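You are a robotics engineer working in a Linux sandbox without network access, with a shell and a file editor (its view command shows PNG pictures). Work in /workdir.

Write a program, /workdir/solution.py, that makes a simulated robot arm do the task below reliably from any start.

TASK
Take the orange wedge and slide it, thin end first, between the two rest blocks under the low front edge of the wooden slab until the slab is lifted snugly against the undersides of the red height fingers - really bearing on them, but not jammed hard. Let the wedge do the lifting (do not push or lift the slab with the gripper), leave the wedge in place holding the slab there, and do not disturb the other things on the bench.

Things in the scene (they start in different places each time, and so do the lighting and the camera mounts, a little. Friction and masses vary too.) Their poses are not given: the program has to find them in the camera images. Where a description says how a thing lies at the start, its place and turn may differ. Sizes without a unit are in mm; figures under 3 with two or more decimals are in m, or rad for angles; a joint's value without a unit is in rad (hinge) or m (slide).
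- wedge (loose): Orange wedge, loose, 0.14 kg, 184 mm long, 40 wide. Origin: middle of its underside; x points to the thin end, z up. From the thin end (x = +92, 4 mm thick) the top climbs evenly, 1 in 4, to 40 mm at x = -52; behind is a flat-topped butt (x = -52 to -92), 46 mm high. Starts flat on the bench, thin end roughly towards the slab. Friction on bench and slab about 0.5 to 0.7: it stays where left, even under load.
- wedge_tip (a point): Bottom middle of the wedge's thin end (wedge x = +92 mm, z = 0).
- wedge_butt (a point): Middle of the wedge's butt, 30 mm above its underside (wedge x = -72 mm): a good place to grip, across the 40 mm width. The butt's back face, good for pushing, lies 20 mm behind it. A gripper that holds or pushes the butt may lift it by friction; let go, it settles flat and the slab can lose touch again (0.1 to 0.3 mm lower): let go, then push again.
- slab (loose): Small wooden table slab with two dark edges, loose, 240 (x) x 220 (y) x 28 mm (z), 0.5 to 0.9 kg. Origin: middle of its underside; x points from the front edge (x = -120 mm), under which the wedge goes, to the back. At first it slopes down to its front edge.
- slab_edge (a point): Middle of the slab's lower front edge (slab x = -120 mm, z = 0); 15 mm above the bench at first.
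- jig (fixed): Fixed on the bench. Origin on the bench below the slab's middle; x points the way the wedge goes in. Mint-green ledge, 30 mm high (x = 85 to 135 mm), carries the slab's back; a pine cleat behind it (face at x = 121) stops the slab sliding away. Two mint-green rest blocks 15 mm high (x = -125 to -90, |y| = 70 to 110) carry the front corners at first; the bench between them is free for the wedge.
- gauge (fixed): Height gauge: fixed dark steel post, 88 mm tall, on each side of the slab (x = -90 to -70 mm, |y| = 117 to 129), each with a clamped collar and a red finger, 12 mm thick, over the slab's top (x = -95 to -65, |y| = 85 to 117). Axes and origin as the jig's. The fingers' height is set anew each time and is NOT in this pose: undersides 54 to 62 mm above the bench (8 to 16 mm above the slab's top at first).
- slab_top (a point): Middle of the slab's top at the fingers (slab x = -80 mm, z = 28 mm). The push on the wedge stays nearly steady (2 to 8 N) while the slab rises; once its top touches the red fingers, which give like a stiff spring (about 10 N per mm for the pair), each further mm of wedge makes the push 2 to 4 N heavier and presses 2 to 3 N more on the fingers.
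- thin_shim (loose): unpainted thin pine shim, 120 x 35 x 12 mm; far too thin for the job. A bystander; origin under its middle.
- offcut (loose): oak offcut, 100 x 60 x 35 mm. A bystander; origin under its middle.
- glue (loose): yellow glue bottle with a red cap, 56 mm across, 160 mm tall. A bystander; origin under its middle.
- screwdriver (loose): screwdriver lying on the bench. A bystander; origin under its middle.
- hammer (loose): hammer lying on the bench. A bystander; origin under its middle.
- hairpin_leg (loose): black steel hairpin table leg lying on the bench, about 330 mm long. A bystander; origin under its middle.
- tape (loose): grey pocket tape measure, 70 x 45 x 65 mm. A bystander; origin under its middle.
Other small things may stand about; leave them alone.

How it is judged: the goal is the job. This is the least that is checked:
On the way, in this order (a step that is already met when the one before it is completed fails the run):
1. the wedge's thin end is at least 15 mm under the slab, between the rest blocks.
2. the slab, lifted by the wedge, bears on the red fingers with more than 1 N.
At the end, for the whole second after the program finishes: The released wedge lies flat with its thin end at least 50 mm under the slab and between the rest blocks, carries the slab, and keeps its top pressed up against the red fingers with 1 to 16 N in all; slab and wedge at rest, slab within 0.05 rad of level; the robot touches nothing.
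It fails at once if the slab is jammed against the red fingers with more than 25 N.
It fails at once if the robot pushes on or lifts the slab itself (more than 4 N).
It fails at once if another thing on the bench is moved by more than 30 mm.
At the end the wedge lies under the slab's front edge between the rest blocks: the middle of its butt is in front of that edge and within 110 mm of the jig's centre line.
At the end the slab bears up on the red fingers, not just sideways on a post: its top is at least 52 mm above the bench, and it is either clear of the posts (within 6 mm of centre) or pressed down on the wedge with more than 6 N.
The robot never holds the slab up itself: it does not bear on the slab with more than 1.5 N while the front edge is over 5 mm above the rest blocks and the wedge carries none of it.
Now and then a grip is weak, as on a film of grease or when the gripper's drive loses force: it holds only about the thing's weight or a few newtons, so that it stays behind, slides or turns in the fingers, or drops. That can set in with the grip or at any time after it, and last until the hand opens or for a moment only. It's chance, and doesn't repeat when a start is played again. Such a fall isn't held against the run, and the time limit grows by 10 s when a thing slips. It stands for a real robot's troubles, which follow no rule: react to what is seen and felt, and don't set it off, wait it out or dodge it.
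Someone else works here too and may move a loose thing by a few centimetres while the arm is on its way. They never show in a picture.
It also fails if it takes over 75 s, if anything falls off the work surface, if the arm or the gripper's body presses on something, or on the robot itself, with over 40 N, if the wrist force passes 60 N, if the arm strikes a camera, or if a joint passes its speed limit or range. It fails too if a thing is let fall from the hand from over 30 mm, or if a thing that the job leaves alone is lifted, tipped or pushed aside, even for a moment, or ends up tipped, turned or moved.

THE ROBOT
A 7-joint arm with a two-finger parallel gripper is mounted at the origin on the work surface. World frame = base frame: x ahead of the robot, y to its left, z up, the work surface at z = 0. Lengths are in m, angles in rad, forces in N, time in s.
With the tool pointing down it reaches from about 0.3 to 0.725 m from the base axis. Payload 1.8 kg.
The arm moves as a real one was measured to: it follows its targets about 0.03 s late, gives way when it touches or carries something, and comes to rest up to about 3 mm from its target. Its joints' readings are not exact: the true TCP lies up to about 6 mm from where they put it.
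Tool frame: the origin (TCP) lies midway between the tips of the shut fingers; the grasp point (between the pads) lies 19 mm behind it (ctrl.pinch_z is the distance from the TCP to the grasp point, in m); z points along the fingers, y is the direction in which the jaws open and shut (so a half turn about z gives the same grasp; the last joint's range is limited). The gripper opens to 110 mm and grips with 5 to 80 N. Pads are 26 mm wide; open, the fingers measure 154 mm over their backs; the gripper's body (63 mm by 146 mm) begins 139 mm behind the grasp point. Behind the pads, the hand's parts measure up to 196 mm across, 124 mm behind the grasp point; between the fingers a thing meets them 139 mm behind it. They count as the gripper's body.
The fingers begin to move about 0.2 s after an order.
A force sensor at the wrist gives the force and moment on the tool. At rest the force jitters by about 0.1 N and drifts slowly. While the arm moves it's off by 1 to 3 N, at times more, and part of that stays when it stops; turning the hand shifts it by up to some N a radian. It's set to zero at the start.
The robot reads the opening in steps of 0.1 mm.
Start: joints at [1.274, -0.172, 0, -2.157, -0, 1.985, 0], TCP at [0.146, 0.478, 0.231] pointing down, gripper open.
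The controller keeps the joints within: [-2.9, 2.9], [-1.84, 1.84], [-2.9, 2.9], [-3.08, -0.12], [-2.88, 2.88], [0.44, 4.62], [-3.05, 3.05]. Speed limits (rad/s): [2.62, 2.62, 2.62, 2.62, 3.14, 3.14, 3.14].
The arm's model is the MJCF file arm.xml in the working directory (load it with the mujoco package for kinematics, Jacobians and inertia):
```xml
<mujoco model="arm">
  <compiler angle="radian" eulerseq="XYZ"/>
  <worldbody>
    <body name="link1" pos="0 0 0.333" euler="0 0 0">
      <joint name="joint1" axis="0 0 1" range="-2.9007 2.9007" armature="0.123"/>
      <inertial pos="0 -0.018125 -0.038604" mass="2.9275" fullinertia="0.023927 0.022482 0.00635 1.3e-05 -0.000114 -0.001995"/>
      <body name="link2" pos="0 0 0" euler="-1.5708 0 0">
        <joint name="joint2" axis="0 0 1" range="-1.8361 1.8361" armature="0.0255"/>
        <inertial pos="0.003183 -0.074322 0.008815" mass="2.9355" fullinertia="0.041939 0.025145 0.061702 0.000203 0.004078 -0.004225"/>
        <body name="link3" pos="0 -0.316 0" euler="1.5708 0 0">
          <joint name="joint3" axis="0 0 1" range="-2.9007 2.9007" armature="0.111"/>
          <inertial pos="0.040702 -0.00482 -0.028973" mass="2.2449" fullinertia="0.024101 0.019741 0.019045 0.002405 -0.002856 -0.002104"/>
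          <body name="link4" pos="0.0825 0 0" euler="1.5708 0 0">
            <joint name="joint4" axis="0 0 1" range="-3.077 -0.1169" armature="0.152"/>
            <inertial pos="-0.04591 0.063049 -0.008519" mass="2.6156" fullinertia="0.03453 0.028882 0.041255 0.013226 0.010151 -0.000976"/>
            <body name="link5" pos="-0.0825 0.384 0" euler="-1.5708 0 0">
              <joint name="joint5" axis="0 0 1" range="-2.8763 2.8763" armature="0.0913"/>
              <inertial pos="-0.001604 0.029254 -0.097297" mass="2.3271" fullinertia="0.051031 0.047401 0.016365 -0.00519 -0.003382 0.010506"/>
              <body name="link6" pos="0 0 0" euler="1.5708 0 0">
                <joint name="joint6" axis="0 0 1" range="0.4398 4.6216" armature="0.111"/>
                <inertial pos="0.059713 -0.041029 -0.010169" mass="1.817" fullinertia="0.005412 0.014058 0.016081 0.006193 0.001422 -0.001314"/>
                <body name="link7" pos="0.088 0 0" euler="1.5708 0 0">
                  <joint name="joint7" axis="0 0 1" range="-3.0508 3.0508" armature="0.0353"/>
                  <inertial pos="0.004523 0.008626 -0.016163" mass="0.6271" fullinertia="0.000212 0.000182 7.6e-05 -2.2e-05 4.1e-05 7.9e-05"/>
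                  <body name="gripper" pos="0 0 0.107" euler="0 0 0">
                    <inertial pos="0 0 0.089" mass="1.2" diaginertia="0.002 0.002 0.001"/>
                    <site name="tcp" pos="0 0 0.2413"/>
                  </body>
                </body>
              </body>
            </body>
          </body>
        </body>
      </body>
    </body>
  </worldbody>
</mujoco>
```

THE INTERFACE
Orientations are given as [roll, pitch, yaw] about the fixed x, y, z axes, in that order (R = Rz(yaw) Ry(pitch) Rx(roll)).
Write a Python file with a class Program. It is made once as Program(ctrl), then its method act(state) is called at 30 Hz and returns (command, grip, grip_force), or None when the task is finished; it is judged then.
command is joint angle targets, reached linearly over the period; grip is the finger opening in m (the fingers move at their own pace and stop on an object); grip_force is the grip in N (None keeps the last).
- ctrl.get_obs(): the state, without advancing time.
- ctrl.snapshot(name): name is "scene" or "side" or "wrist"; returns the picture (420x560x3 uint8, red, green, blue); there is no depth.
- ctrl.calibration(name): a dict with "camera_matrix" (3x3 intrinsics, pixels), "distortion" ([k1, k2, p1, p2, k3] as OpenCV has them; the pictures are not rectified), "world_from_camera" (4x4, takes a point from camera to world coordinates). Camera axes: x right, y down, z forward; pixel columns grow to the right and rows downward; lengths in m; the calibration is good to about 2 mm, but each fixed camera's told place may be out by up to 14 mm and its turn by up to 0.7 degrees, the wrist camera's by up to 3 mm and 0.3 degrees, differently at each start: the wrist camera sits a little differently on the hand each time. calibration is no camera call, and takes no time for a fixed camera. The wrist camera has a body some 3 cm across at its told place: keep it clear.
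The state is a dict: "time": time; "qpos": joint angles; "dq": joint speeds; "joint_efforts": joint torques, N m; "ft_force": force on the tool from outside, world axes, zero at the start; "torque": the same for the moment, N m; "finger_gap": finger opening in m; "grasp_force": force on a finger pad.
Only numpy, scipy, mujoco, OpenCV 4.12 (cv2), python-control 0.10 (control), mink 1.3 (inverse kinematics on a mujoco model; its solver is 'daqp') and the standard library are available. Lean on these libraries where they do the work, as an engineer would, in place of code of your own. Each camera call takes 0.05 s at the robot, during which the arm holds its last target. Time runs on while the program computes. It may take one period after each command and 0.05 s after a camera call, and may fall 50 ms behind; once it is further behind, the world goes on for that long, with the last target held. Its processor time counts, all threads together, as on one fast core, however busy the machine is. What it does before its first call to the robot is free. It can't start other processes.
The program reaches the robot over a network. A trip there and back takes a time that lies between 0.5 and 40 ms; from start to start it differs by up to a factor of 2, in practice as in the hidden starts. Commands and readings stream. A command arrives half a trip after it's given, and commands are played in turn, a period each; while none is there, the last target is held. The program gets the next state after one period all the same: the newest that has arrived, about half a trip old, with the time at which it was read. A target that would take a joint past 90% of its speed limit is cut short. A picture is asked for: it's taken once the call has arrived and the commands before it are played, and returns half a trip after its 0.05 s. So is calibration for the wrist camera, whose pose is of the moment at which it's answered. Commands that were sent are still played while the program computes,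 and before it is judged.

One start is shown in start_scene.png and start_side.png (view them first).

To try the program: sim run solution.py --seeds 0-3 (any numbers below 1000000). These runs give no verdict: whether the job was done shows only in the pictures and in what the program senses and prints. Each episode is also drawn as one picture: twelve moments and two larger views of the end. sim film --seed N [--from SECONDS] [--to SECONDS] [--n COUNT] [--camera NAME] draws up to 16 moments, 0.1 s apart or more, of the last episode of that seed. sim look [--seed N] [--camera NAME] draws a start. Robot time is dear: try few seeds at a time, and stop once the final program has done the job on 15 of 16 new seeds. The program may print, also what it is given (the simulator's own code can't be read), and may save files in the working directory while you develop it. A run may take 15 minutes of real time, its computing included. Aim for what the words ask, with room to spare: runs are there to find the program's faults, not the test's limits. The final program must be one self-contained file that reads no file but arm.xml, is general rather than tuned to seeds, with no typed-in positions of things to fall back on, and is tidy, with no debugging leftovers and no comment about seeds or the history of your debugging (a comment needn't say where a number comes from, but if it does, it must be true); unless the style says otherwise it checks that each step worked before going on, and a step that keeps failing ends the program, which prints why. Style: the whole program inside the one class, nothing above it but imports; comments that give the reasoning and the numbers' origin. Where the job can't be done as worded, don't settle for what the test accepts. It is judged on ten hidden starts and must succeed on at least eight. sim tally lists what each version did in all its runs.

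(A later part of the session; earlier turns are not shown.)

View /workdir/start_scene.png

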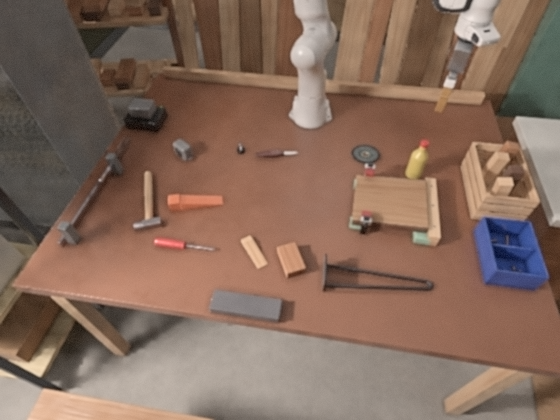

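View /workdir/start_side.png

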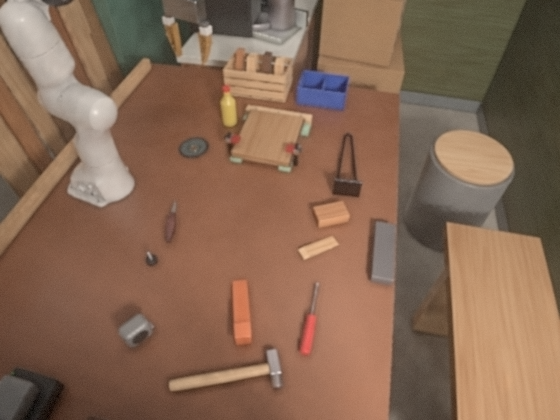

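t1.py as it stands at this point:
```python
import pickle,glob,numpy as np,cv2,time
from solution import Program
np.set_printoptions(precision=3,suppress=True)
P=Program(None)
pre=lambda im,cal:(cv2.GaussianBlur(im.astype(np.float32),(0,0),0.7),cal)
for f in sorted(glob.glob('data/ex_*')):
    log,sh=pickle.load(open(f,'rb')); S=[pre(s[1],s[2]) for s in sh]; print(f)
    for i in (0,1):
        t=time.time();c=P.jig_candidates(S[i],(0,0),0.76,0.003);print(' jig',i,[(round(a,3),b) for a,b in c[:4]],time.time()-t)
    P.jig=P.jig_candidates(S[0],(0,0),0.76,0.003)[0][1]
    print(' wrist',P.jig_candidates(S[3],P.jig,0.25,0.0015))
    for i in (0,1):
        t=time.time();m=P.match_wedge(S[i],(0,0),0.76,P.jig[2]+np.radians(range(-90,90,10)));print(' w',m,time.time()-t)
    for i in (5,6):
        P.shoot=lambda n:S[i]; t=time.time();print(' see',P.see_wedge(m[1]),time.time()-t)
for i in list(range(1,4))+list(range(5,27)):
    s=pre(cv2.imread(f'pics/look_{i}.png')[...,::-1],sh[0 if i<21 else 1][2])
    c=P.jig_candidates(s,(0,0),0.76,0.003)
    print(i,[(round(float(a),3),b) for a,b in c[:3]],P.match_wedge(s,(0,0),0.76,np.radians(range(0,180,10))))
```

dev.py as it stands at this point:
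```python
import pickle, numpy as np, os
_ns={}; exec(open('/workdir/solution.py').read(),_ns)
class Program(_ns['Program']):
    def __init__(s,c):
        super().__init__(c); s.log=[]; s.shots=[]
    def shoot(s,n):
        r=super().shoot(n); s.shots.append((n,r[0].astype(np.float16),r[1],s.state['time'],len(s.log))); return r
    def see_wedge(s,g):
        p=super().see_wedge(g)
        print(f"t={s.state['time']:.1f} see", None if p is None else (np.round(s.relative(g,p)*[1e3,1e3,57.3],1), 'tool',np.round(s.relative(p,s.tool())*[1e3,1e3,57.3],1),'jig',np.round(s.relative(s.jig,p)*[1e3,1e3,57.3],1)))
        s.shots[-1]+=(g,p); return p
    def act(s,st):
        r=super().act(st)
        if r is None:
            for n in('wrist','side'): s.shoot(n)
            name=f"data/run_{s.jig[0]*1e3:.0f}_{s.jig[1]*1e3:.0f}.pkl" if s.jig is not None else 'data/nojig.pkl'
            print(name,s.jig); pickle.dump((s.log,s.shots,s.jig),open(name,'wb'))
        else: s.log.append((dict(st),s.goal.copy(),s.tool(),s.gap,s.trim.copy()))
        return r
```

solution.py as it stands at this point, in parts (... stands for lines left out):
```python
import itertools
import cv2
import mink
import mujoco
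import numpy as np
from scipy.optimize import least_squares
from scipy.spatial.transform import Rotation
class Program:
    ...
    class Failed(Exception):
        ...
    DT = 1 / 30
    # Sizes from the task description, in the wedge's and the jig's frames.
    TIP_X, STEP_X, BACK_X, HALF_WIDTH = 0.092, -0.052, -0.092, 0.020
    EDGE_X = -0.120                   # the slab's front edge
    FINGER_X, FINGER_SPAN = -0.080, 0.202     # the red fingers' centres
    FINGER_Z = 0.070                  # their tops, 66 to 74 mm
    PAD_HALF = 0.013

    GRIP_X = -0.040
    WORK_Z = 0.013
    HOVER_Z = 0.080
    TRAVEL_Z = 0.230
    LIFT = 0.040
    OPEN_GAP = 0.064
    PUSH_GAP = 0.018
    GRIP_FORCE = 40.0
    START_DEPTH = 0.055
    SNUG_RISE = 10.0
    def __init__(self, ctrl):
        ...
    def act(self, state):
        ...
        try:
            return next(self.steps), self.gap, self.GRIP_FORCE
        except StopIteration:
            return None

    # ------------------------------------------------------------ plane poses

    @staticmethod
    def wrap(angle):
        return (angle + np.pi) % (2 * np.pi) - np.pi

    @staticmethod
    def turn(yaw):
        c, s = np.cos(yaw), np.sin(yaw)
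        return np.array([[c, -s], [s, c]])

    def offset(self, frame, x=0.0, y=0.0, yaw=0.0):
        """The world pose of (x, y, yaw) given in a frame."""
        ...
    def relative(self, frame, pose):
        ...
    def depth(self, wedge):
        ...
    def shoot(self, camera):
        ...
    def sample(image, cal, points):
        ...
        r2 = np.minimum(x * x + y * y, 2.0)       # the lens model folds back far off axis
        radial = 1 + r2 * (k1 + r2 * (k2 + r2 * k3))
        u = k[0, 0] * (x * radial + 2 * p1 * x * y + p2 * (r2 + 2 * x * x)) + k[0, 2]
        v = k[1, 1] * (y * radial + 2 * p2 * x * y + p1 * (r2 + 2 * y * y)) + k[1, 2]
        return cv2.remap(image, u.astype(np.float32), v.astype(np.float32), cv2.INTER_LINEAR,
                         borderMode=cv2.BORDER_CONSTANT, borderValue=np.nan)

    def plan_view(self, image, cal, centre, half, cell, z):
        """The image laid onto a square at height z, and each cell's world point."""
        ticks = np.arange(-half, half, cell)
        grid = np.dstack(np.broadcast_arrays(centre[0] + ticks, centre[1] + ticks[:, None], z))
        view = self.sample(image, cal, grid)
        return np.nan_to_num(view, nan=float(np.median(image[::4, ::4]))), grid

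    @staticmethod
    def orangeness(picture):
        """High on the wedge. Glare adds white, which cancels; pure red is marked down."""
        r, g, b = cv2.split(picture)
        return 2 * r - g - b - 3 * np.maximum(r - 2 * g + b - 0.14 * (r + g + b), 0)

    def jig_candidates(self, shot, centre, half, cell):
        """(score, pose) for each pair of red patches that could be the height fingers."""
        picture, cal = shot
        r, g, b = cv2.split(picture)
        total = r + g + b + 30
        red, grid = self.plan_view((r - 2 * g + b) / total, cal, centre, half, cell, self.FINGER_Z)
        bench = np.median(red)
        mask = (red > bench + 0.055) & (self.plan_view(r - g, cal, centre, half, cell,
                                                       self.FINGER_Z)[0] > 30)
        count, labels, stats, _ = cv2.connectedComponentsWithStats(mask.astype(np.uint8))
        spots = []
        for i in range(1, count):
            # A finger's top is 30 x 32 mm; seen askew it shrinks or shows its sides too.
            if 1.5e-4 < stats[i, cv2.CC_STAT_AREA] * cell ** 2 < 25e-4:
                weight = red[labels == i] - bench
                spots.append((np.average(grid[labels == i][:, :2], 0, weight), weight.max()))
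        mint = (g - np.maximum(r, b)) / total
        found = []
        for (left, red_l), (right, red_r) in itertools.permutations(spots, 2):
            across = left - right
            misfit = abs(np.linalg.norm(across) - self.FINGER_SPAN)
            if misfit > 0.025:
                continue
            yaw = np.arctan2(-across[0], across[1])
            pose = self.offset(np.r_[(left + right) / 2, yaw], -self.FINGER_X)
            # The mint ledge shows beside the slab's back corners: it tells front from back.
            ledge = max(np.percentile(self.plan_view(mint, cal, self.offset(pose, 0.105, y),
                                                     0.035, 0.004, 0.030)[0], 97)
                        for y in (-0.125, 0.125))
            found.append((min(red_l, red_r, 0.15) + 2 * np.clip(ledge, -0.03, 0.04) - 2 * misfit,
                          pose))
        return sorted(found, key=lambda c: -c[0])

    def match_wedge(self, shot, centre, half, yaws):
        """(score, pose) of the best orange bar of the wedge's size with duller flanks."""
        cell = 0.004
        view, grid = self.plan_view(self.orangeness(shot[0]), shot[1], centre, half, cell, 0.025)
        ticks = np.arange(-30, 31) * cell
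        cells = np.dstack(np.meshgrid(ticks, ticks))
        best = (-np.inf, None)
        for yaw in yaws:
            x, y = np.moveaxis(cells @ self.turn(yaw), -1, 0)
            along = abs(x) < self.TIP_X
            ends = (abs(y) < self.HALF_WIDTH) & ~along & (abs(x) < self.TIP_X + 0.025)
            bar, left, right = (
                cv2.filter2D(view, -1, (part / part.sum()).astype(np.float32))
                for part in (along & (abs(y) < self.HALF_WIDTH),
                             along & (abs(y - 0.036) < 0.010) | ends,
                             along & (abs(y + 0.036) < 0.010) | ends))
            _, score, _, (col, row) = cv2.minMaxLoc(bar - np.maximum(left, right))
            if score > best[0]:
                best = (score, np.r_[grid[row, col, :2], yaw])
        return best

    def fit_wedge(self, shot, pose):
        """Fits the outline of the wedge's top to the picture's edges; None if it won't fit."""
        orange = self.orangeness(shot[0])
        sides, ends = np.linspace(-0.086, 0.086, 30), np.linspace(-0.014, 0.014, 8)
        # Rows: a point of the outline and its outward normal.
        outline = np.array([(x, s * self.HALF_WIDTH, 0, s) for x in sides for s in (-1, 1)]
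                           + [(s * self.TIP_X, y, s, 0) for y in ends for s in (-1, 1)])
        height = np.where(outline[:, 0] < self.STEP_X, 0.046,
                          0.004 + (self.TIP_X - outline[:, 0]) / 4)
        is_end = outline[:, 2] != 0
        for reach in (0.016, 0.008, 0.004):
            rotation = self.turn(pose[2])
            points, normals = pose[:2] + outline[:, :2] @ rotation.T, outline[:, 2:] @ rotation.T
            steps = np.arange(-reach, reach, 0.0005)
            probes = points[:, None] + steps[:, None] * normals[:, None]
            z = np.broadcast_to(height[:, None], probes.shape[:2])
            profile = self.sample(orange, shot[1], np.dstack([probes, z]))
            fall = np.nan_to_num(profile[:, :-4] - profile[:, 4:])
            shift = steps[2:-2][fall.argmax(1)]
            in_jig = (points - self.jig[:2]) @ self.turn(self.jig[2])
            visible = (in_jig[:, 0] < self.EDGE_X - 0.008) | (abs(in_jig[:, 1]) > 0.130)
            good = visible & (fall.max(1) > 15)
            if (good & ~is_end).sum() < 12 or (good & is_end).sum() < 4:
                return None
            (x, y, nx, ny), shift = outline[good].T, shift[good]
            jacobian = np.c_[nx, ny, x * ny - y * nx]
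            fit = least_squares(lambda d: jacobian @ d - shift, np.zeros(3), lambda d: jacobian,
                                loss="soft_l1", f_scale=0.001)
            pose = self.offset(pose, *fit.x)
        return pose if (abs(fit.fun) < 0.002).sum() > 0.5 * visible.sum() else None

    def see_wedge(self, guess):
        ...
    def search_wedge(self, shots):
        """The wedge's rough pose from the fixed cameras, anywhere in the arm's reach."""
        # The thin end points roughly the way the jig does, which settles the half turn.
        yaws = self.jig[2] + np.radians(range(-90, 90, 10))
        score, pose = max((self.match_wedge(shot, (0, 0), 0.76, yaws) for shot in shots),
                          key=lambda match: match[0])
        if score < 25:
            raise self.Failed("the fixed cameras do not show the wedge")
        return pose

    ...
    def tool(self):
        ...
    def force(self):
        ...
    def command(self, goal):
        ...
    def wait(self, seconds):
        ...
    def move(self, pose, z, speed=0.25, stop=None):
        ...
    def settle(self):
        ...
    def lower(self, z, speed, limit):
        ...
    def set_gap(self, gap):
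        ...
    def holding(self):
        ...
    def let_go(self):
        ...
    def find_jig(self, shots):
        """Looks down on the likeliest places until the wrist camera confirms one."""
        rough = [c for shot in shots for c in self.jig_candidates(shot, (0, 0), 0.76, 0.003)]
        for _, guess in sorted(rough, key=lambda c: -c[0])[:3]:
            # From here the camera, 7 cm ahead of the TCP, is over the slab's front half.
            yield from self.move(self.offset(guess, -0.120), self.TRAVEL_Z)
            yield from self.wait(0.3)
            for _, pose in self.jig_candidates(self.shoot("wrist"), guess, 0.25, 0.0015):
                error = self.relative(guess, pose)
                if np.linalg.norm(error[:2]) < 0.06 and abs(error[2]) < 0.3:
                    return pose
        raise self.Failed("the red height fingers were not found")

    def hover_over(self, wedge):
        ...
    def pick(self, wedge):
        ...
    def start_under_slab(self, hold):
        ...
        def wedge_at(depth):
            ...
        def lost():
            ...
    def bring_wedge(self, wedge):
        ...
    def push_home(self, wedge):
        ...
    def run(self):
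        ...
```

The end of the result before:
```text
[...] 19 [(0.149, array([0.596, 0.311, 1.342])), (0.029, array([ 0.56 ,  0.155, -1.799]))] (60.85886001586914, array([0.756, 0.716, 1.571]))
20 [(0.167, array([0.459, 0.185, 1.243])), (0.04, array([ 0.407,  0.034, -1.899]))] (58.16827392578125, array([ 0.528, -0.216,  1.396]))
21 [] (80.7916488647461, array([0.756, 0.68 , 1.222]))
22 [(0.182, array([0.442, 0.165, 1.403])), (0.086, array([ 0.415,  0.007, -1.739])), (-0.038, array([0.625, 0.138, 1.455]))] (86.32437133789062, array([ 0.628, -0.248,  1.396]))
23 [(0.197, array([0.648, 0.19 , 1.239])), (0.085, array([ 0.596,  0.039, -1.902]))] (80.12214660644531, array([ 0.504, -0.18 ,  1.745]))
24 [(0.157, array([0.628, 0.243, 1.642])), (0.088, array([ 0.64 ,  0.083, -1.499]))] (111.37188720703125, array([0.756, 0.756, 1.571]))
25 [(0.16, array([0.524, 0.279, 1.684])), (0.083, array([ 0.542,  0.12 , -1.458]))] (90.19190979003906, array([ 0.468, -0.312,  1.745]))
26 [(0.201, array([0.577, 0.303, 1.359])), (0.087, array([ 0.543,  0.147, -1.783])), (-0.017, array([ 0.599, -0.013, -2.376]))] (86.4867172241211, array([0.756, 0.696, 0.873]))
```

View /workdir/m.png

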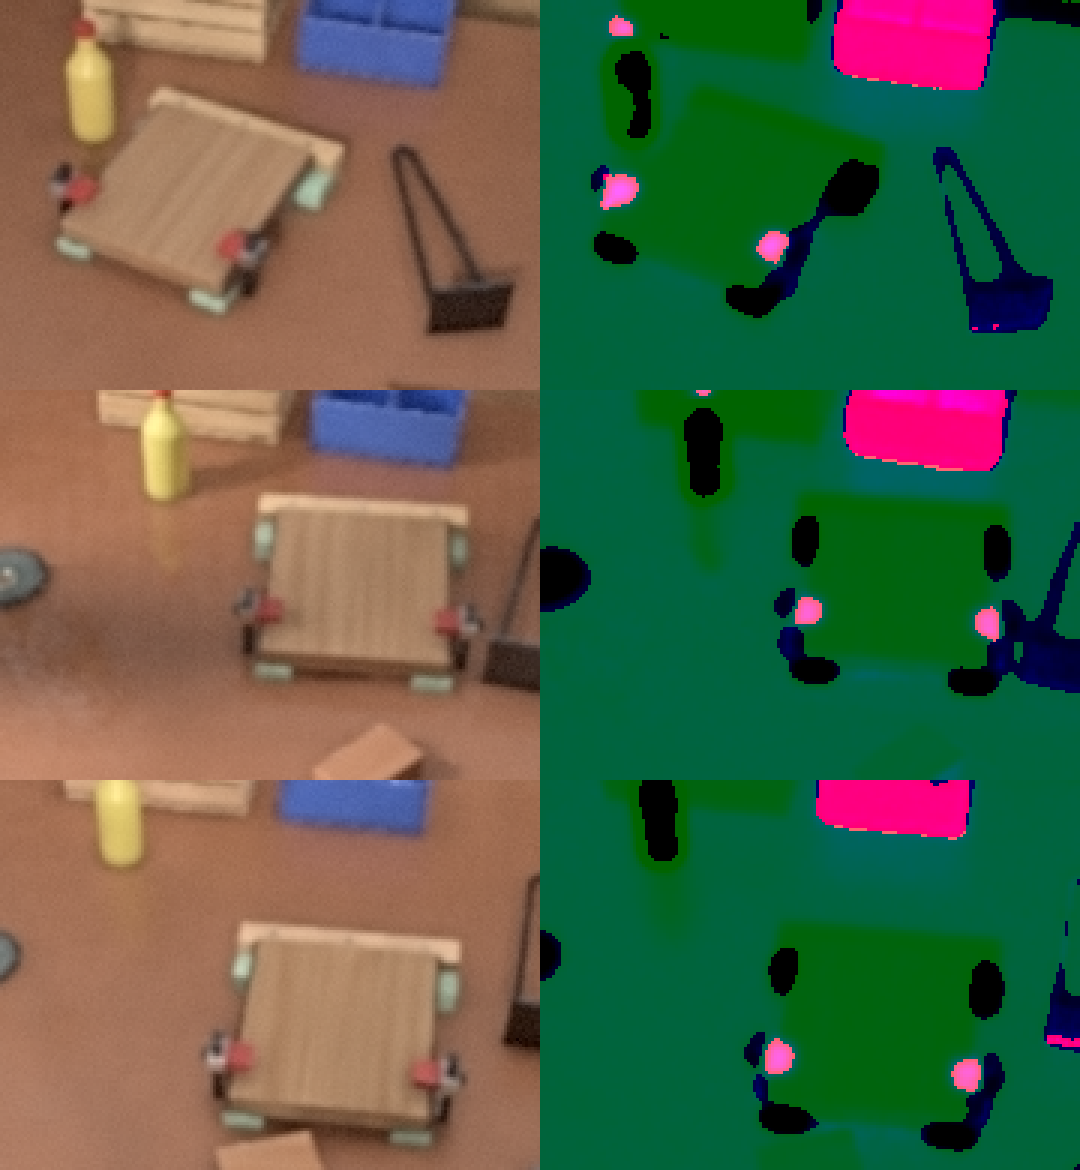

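```bash
cd /workdir; python - <<'E'
s=open('solution.py').read()
a=s.index('    def plan_view'); b=s.index('    @staticmethod\n    def orangeness')
s=s[:a]+'''    def plan_view(self, image, cal, centre, half, cell, z):
        """The image laid onto a square at height z, and each cell's world point."""
        ticks = np.arange(-half, half, cell)
        grid = np.dstack(np.broadcast_arrays(centre[0] + ticks, centre[1] + ticks[:, None], z))
        view = self.sample(image, cal, grid)
        return np.nan_to_num(view, nan=float(np.median(image[::4, ::4]))), grid

    @staticmethod
    def in_reach(grid):
        """The ring the arm can work in (0.3 to 0.725 m), widened by half a wedge."""
        return abs(np.hypot(grid[..., 0], grid[..., 1]) - 0.51) < 0.30

'''+s[b:]
s=s.replace('''        bench = np.median(red)
        mask = (red > bench + 0.055) & (self.plan_view(r - g, cal, centre, half, cell,
                                                       self.FINGER_Z)[0] > 30)
''','''        warm = self.plan_view(r - g, cal, centre, half, cell, self.FINGER_Z)[0] > 25
        # The bench is reddish too (about 0.06 against the fingers' 0.2); `warm` rules out blue.
        bench = np.median(red[warm])
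        mask = (red > bench + 0.055) & warm
''').replace("< 25e-4","< 35e-4")
a=s.index('        cell = 0.004\n'); b=s.index('    def fit_wedge')
s=s[:a]+'''        view, grid = self.plan_view(self.orangeness(shot[0]), shot[1], centre, half, 0.004, 0.025)
        reachable = self.in_reach(grid)
        size, best = view.shape, (-np.inf, None)
        for yaw in yaws:
            # Turned so that this yaw runs along the rows, the wedge is a box of 46 x 10 cells.
            turn = cv2.getRotationMatrix2D((size[0] / 2, size[0] / 2), np.degrees(yaw), 1)
            turned = cv2.warpAffine(view, turn, size, borderMode=cv2.BORDER_REPLICATE)
            flank, end = cv2.blur(turned, (45, 5)), cv2.blur(turned, (5, 9))
            around = (0.7 * np.maximum(np.roll(flank, 9, 0), np.roll(flank, -9, 0))
                      + 0.3 * np.maximum(np.roll(end, 27, 1), np.roll(end, -27, 1)))
            score = cv2.warpAffine(cv2.blur(turned, (45, 9)) - around, turn, size,
                                   flags=cv2.INTER_LINEAR | cv2.WARP_INVERSE_MAP)
            _, top, _, (col, row) = cv2.minMaxLoc(score * reachable)
            if top > best[0]:
                best = (top, np.r_[grid[row, col, :2], yaw])
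        return best

'''+s[b:]
s=s.replace("(0, 0), 0.76","*self.WORKSPACE").replace("    GRIP_X = -0.040","    WORKSPACE = ((0.2, 0.0), 0.62)\n    GRIP_X = -0.040")
open('solution.py','w').write(s)
E
sed -i 's/(0,0),0.76/*P.WORKSPACE/g' t1.py; python t1.py
```

```text
data/ex_1799224222_43.pkl
 jig 0 [(np.float64(0.16), array([0.452, 0.28 , 1.314])), (np.float64(0.032), array([ 0.412,  0.126, -1.827]))] 0.045699119567871094
 jig 1 [(np.float64(0.212), array([0.467, 0.269, 1.334])), (np.float64(0.082), array([ 0.43 ,  0.113, -1.807]))] 0.04390859603881836
 wrist [(np.float64(0.20822005407088906), array([0.462, 0.266, 1.313])), (np.float64(0.080175210397183), array([ 0.421,  0.111, -1.829]))]
 w (61.50416946411133, array([ 0.536, -0.3  ,  1.663])) 0.05280661582946777
 w (81.85122680664062, array([ 0.556, -0.316,  1.838])) 0.05261874198913574
 see [ 0.544 -0.323  1.898] 0.012590646743774414
 see [ 0.561 -0.332  1.901] 0.010475635528564453
data/ex_1799224222_980.pkl
 jig 0 [(np.float64(0.171), array([0.652, 0.288, 1.699])), (np.float64(0.036), array([ 0.673,  0.129, -1.443]))] 0.042592525482177734
 jig 1 [(np.float64(0.154), array([0.641, 0.268, 1.697])), (np.float64(0.084), array([ 0.661,  0.109, -1.445]))] 0.035393476486206055
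 wrist [(np.float64(0.06562171702131214), array([0.644, 0.287, 1.7  ])), (np.float64(0.06562171702131214), array([ 0.664,  0.128, -1.441]))]
 w (79.715087890625, array([ 0.52 , -0.184,  0.826])) 0.0533139705657959
 w (77.15957641601562, array([ 0.496, -0.196,  0.826])) 0.05029749870300293
 see [ 0.503 -0.192  0.933] 0.010968446731567383
 see [ 0.503 -0.193  0.931] 0.010590314865112305
data/ex_1799224223_210.pkl
 jig 0 [(np.float64(0.138), array([0.65 , 0.172, 1.617])), (np.float64(0.018), array([ 0.658,  0.012, -1.524]))] 0.033693790435791016
 jig 1 [(np.float64(0.177), array([0.652, 0.158, 1.625])), (np.float64(0.079), array([ 0.661, -0.002, -1.517]))] 0.03348827362060547
 wrist [(np.float64(0.22073391177565183), array([0.665, 0.169, 1.618])), (np.float64(0.10861192741304959), array([ 0.673,  0.009, -1.523]))]
 w (53.684444427490234, array([ 0.512, -0.34 ,  1.617])) 0.05077171325683594
 w (86.97238159179688, array([ 0.52 , -0.348,  1.792])) 0.05086636543273926
 see [ 0.528 -0.346  1.753] 0.008913993835449219
 see [ 0.528 -0.346  1.744] 0.008236408233642578
1 [(0.184, array([0.61 , 0.297, 1.672])), (0.049, array([ 0.626,  0.138, -1.47 ]))] (75.4186782836914, array([ 0.464, -0.184,  0.873]))
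2 [(0.178, array([0.451, 0.268, 1.287])), (0.05, array([ 0.406,  0.114, -1.855]))] (58.93818664550781, array([ 0.516, -0.332,  1.745]))
3 [(0.174, array([0.534, 0.231, 1.56 ])), (0.052, array([ 0.532,  0.071, -1.582]))] (48.8140869140625, array([ 0.496, -0.1  ,  1.222]))
5 [(0.151, array([0.564, 0.333, 1.592])), (0.038, array([ 0.749, -0.154,  1.136])), (0.035, array([ 0.567,  0.173, -1.549]))] (62.3038215637207, array([ 0.56 , -0.164,  1.396]))
6 [(0.161, array([0.511, 0.348, 1.58 ])), (0.026, array([ 0.513,  0.189, -1.562]))] (76.8918685913086, array([ 0.556, -0.06 ,  1.396]))
7 [] (42.87823486328125, array([ 0.46 , -0.12 ,  1.745]))
8 [(0.156, array([0.48 , 0.22 , 1.414])), (0.038, array([ 0.455,  0.062, -1.728]))] (56.62281036376953, array([ 0.536, -0.34 ,  1.92 ]))
9 [(0.126, array([0.58 , 0.206, 1.559])), (0.018, array([ 0.579,  0.046, -1.582]))] (55.906951904296875, array([ 0.516, -0.132,  1.047]))
10 [(0.174, array([0.459, 0.182, 1.401])), (0.052, array([ 0.432,  0.024, -1.741]))] (63.66216278076172, array([ 0.644, -0.244,  1.396]))
11 [(0.132, array([0.505, 0.207, 1.325])), (0.016, array([ 0.466,  0.052, -1.817])), (-0.002, array([0.477, 0.035, 2.858]))] (57.19145965576172, array([ 0.452, -0.072,  1.745]))
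12 [(0.193, array([0.475, 0.155, 1.244])), (0.069, array([ 0.423,  0.004, -1.898]))] (56.61317443847656, array([ 0.44 , -0.352,  1.396]))
13 [(0.196, array([0.622, 0.181, 1.264])), (0.067, array([ 0.574,  0.029, -1.878]))] (57.42814636230469, array([ 0.488, -0.18 ,  1.571]))
14 [(0.204, array([0.618, 0.233, 1.661])), (0.076, array([ 0.632,  0.074, -1.48 ]))] (62.05681228637695, array([ 0.528, -0.276,  0.873]))
15 [(0.125, array([0.471, 0.213, 1.588])), (0.038, array([ 0.474,  0.053, -1.554]))] (59.30287170410156, array([ 0.404, -0.292,  1.396]))
16 [(0.204, array([0.522, 0.325, 1.728])), (0.073, array([ 0.547,  0.167, -1.414]))] (80.69457244873047, array([ 0.496, -0.288,  1.571]))
17 [(0.172, array([0.589, 0.201, 1.33 ])), (0.041, array([ 0.551,  0.045, -1.812]))] (80.24703979492188, array([ 0.556, -0.124,  1.92 ]))
18 [(0.187, array([0.605, 0.198, 1.477])), (0.059, array([ 0.59 ,  0.039, -1.664]))] (59.47815704345703, array([ 0.468, -0.232,  1.745]))
19 [(0.122, array([0.597, 0.31 , 1.339])), (0.002, array([ 0.56 ,  0.155, -1.803]))] (57.95210266113281, array([ 0.552, -0.2  ,  1.571]))
20 [(0.15, array([0.459, 0.186, 1.243])), (0.059, array([ 0.641, -0.348, -2.086])), (0.058, array([ 0.719, -0.209,  1.055]))] (62.63710403442383, array([ 0.528, -0.212,  1.396]))
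21 [(0.217, array([0.446, 0.213, 1.134])), (0.08, array([ 0.378,  0.068, -2.008]))] (70.79794311523438, array([ 0.456, -0.148,  1.745]))
22 [(0.153, array([0.441, 0.165, 1.409])), (0.056, array([ 0.415,  0.007, -1.732]))] (89.4292221069336, array([ 0.628, -0.244,  1.396]))
23 [(0.192, array([0.648, 0.189, 1.244])), (0.081, array([ 0.596,  0.038, -1.897]))] (84.00840759277344, array([ 0.504, -0.18 ,  1.745]))
24 [(0.154, array([0.63 , 0.243, 1.634])), (0.084, array([ 0.64 ,  0.083, -1.508])), (-0.037, array([ 0.622, -0.412, -1.843]))] (80.22718048095703, array([ 0.524, -0.248,  0.698]))
25 [(0.155, array([0.526, 0.279, 1.672])), (0.079, array([ 0.542,  0.12 , -1.47 ])), (-0.003, array([ 0.615, -0.467, -1.521]))] (94.55101013183594, array([ 0.468, -0.312,  1.745]))
26 [(0.181, array([0.577, 0.303, 1.358])), (0.067, array([ 0.543,  0.147, -1.784]))] (89.01287078857422, array([ 0.532, -0.212,  1.571]))
```

```bash
cd /workdir; sed -i 's/bench + 0.055/bench + 0.04/' solution.py; python t1.py | cut -c1-110 | tail -26; sim run dev.py --seeds 0-1
```

```text
 see [ 0.528 -0.346  1.744] 0.008187294006347656
1 [(0.184, array([0.61 , 0.297, 1.67 ])), (0.049, array([ 0.626,  0.138, -1.471])), (0.005, array([0.8  , 0.12
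2 [(0.178, array([0.45 , 0.268, 1.289])), (0.05, array([ 0.406,  0.114, -1.853]))] (58.93818664550781, array([
3 [(0.176, array([0.533, 0.231, 1.561])), (0.054, array([ 0.532,  0.071, -1.58 ])), (-0.043, array([ 0.418, -0
5 [(0.153, array([0.564, 0.333, 1.59 ])), (0.036, array([ 0.567,  0.173, -1.551]))] (62.3038215637207, array([
6 [(0.16, array([0.511, 0.349, 1.58 ])), (0.025, array([ 0.513,  0.189, -1.561]))] (76.8918685913086, array([ 
7 [(0.091, array([0.459, 0.236, 1.119])), (-0.022, array([ 0.389,  0.092, -2.023]))] (42.87823486328125, array
8 [(0.156, array([0.48 , 0.22 , 1.416])), (0.037, array([ 0.455,  0.062, -1.725]))] (56.62281036376953, array(
9 [(0.125, array([0.58 , 0.206, 1.561])), (0.018, array([ 0.579,  0.046, -1.58 ]))] (55.906951904296875, array
10 [(0.175, array([0.459, 0.182, 1.402])), (0.054, array([ 0.432,  0.024, -1.74 ])), (-0.052, array([0.26 , 0.
11 [(0.133, array([0.505, 0.207, 1.327])), (0.017, array([ 0.466,  0.052, -1.815]))] (57.19145965576172, array
12 [(0.193, array([0.474, 0.155, 1.244])), (0.069, array([ 0.423,  0.004, -1.897]))] (56.61317443847656, array
13 [(0.196, array([0.622, 0.181, 1.264])), (0.068, array([ 0.574,  0.029, -1.877]))] (57.42814636230469, array
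14 [(0.204, array([0.618, 0.233, 1.66 ])), (0.076, array([ 0.632,  0.074, -1.481]))] (62.05681228637695, array
15 [(0.127, array([0.471, 0.213, 1.59 ])), (0.039, array([ 0.474,  0.053, -1.552]))] (59.30287170410156, array
16 [(0.205, array([0.522, 0.325, 1.727])), (0.073, array([ 0.547,  0.167, -1.415]))] (80.69457244873047, array
17 [(0.172, array([0.589, 0.201, 1.33 ])), (0.041, array([ 0.551,  0.045, -1.811]))] (80.24703979492188, array
18 [(0.188, array([0.605, 0.198, 1.477])), (0.059, array([ 0.59 ,  0.039, -1.665])), (-0.057, array([ 0.375, -
19 [(0.124, array([0.597, 0.31 , 1.342])), (0.004, array([ 0.56 ,  0.155, -1.8  ]))] (57.95210266113281, array
20 [(0.15, array([0.459, 0.185, 1.241])), (0.022, array([ 0.407,  0.034, -1.9  ]))] (62.63710403442383, array(
21 [(0.217, array([0.446, 0.213, 1.133])), (0.08, array([ 0.378,  0.068, -2.009]))] (70.79794311523438, array(
22 [(0.153, array([0.441, 0.165, 1.408])), (0.056, array([ 0.415,  0.007, -1.733]))] (89.4292221069336, array(
23 [(0.193, array([0.648, 0.189, 1.242])), (0.081, array([ 0.596,  0.038, -1.899]))] (84.00840759277344, array
24 [(0.155, array([0.629, 0.243, 1.635])), (0.085, array([ 0.64 ,  0.083, -1.507]))] (80.22718048095703, array
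25 [(0.158, array([0.525, 0.279, 1.676])), (0.08, array([ 0.542,  0.12 , -1.466])), (-0.042, array([0.554, 0.3
26 [(0.18, array([0.577, 0.303, 1.358])), (0.066, array([ 0.544,  0.147, -1.784]))] (89.01287078857422, array(
seed 0: ran (32.22 s, 0.53 s of it while the program computed)
  peaks (forces smoothed over 0.04 s; joint_speed as a share of its limit): {'wrist_N': 10.74, 'joint_speed': 0.39}
  printed:
    t=6.3 see (array([  4.9, -10.7,  -1.2]), 'tool', array([-44.2,  10.7,   1.3]), 'jig', array([-501.4,  159.6,    8.8]))
    t=7.2 see (array([-0.2,  0.2, -0.1]), 'tool', array([-40.1,   0.2,  -0. ]), 'jig', array([-501.7,  159.7,    8.7]))
    t=9.4 see (array([ 0.3, -0.4, -0.1]), 'tool', array([-40.4,   0.8,   0.2]), 'jig', array([-501.3,  159.4,    8.6]))
    t=10.1 see (array([-0. , -0.5,  0.2]), 'tool', array([-40.4,   1.4,  -0. ]), 'jig', array([-501.2,  159. ,    8.9]))
    t=14.7 see None
    the wedge did not arrive in the hand
    t=16.1 see None
    t=19.5 see None
    the wedge is not where it was expected
    t=22.9 see None
    the wedge is not where it was expected
    t=26.3 see None
    the wedge is not where it was expected
    t=29.7 see None
    the wedge is not where it was expected
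    Stopped: the wedge could not be started under the slab
    data/run_665_168.pkl [0.66472168 0.16767931 1.61874882]
seed 1: ran (31.08 s, 0.56 s of it while the program computed)
  peaks (forces smoothed over 0.04 s; joint_speed as a share of its limit): {'wrist_N': 11.04, 'joint_speed': 0.41}
  printed:
    t=5.9 see (array([-14.3,  11.1,   6.5]), 'tool', array([-27.1,  -7.3,  -6.4]), 'jig', array([-451.4,  200.8,  -43.5]))
    t=6.8 see (array([-0.2, -0.2, -0.1]), 'tool', array([-39.3,   0. ,   0.1]), 'jig', array([-451.7,  200.7,  -43.6]))
    t=8.9 see (array([0.8, 0.2, 0. ]), 'tool', array([-39.9,  -0.5,  -0.1]), 'jig', array([-451. ,  200.3,  -43.5]))
    t=9.4 see (array([ 0.1,  1. , -0.2]), 'tool', array([-40. ,  -1.9,   0.1]), 'jig', array([-450.2,  201. ,  -43.7]))
    t=13.9 see None
    the wedge did not arrive in the hand
    t=15.4 see None
    t=18.7 see None
    the wedge is not where it was expected
    t=21.9 see None
    the wedge is not where it was expected
    t=25.3 see None
    the wedge is not where it was expected
    t=28.6 see None
    the wedge is not where it was expected
    Stopped: the wedge could not be started under the slab
    data/run_642_287.pkl [0.64162461 0.28690283 1.70322655]
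seed 0 drawn, picture: /workdir/pics/film_5_0.png
seed 1 drawn, picture: /workdir/pics/film_5_1.png
2 run
```

```bash
cd /workdir; cat > show.py <<'E'
import pickle,sys,cv2,numpy as np
log,sh,jig=pickle.load(open(sys.argv[1],'rb'))
ims=[]
for s in sh[2:14]:
    im=np.ascontiguousarray(s[1][...,::-1].astype(np.uint8))
    cv2.putText(im,f'{s[3]:.1f}',(5,20),0,0.6,(255,255,255),1)
    if len(s)>5 and s[6] is not None:
        p=s[6];c,n=np.cos(p[2]),np.sin(p[2])
        P=np.array([(p[0]+c*x-n*y,p[1]+n*x+c*y,z) for x,y,z in[(.092,.02,.004),(.092,-.02,.004),(-.052,.02,.046),(-.052,-.02,.046),(-.092,.02,.046),(-.092,-.02,.046)]])
        T=np.linalg.inv(s[2]['world_from_camera']);uv=cv2.projectPoints(P,cv2.Rodrigues(T[:3,:3])[0],T[:3,3],s[2]['camera_matrix'],s[2]['distortion'])[0][:,0]
        for u in uv: cv2.circle(im,tuple(np.round(u).astype(int)),1,(0,255,0),-1)
    ims.append(im)
while len(ims)%4: ims.append(ims[0]*0)
cv2.imwrite('m.png',np.vstack([np.hstack(ims[i:i+4]) for i in range(0,len(ims),4)]))
E
python show.py data/run_665_168.pkl
```

View /workdir/m.png

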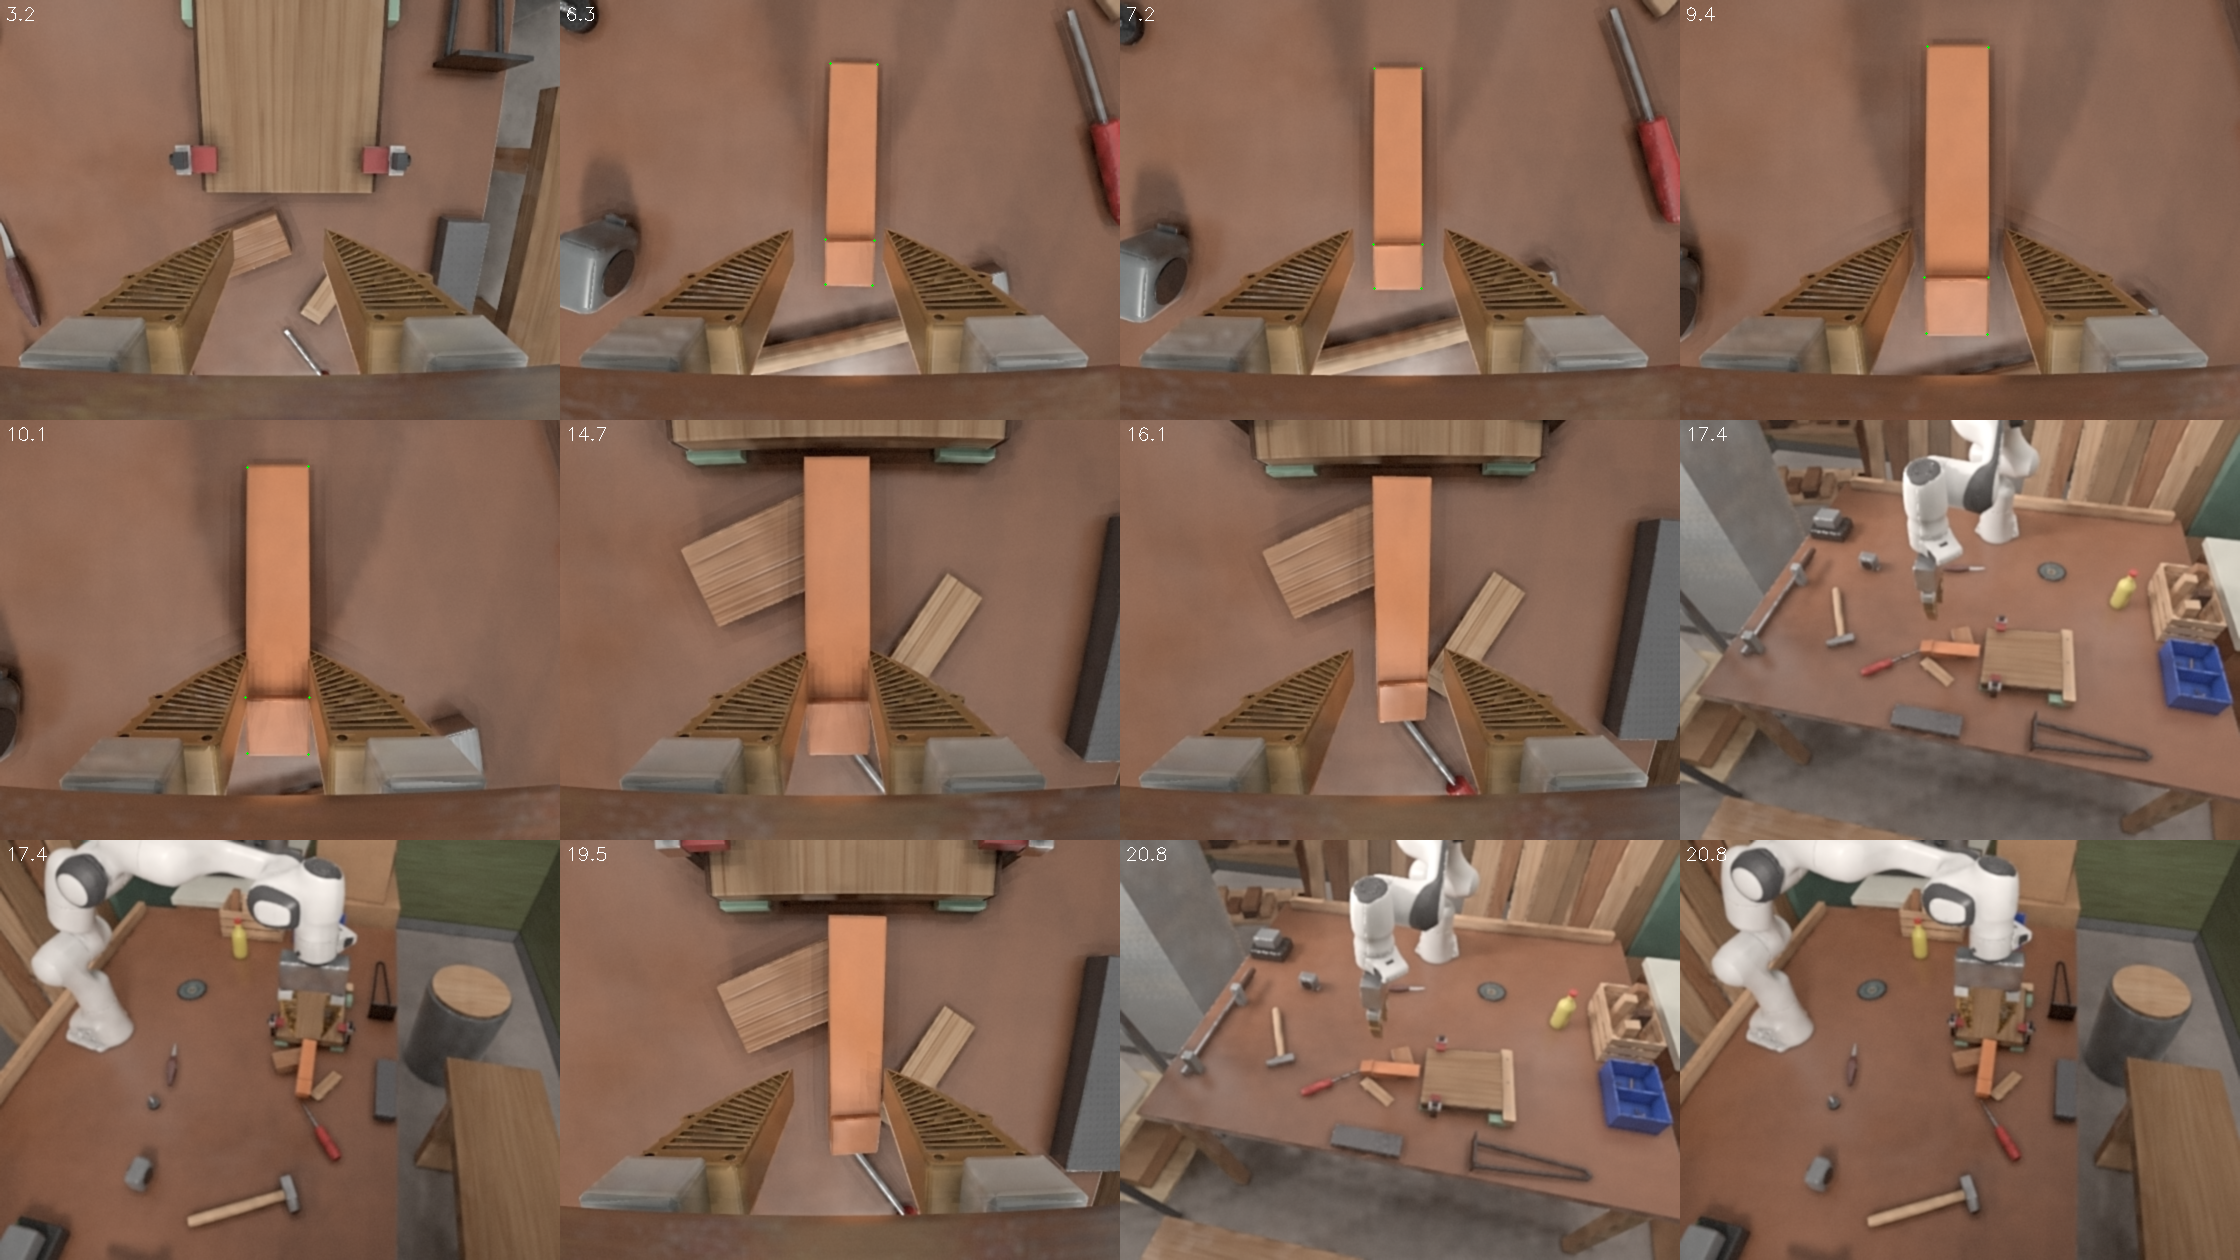

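```bash
cd /workdir; mkdir -p looks; for s in $(seq 0 59); do p=$(sim look --seed $s --camera side| awk '{print $2}'); cp $p looks/side_$s.png; done; cat > t2.py <<'E'
import pickle,glob,numpy as np,cv2
from solution import Program
P=Program(None)
log,sh=pickle.load(open(sorted(glob.glob('data/ex_*'))[0],'rb')); cal=sh[1][2]
o=[]
for s in range(60):
    im=cv2.imread(f'looks/side_{s}.png')[...,::-1].astype(np.float32)
    c=P.jig_candidates((cv2.GaussianBlur(im,(0,0),.7),cal),*P.WORKSPACE)
    j=c[0][1]
    X,Y=np.meshgrid(np.arange(-0.04,-0.52,-0.002),np.arange(0.2,-0.2,-0.002),indexing='ij')
    g=np.dstack([j[:2]+np.dstack([X,Y])@P.turn(j[2]).T,X*0+0.01])
    v=np.ascontiguousarray(np.nan_to_num(P.sample(im,cal,g))[...,::-1].astype(np.uint8))
    cv2.rectangle(v,(90,40),(110,140),(0,255,0),1); cv2.putText(v,str(s),(3,14),0,0.5,(255,255,255),1); o.append(v)
cv2.imwrite('m.png',np.vstack([np.hstack(o[i:i+10]) for i in range(0,60,10)]))
E
python t2.py
```

View /workdir/m.png

```text
Traceback (most recent call last):
  File "/workdir/t2.py", line 8, in <module>
    c=P.jig_candidates((cv2.GaussianBlur(im,(0,0),.7),cal),*P.WORKSPACE)
TypeError: Program.jig_candidates() missing 1 required positional argument: 'cell'
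```

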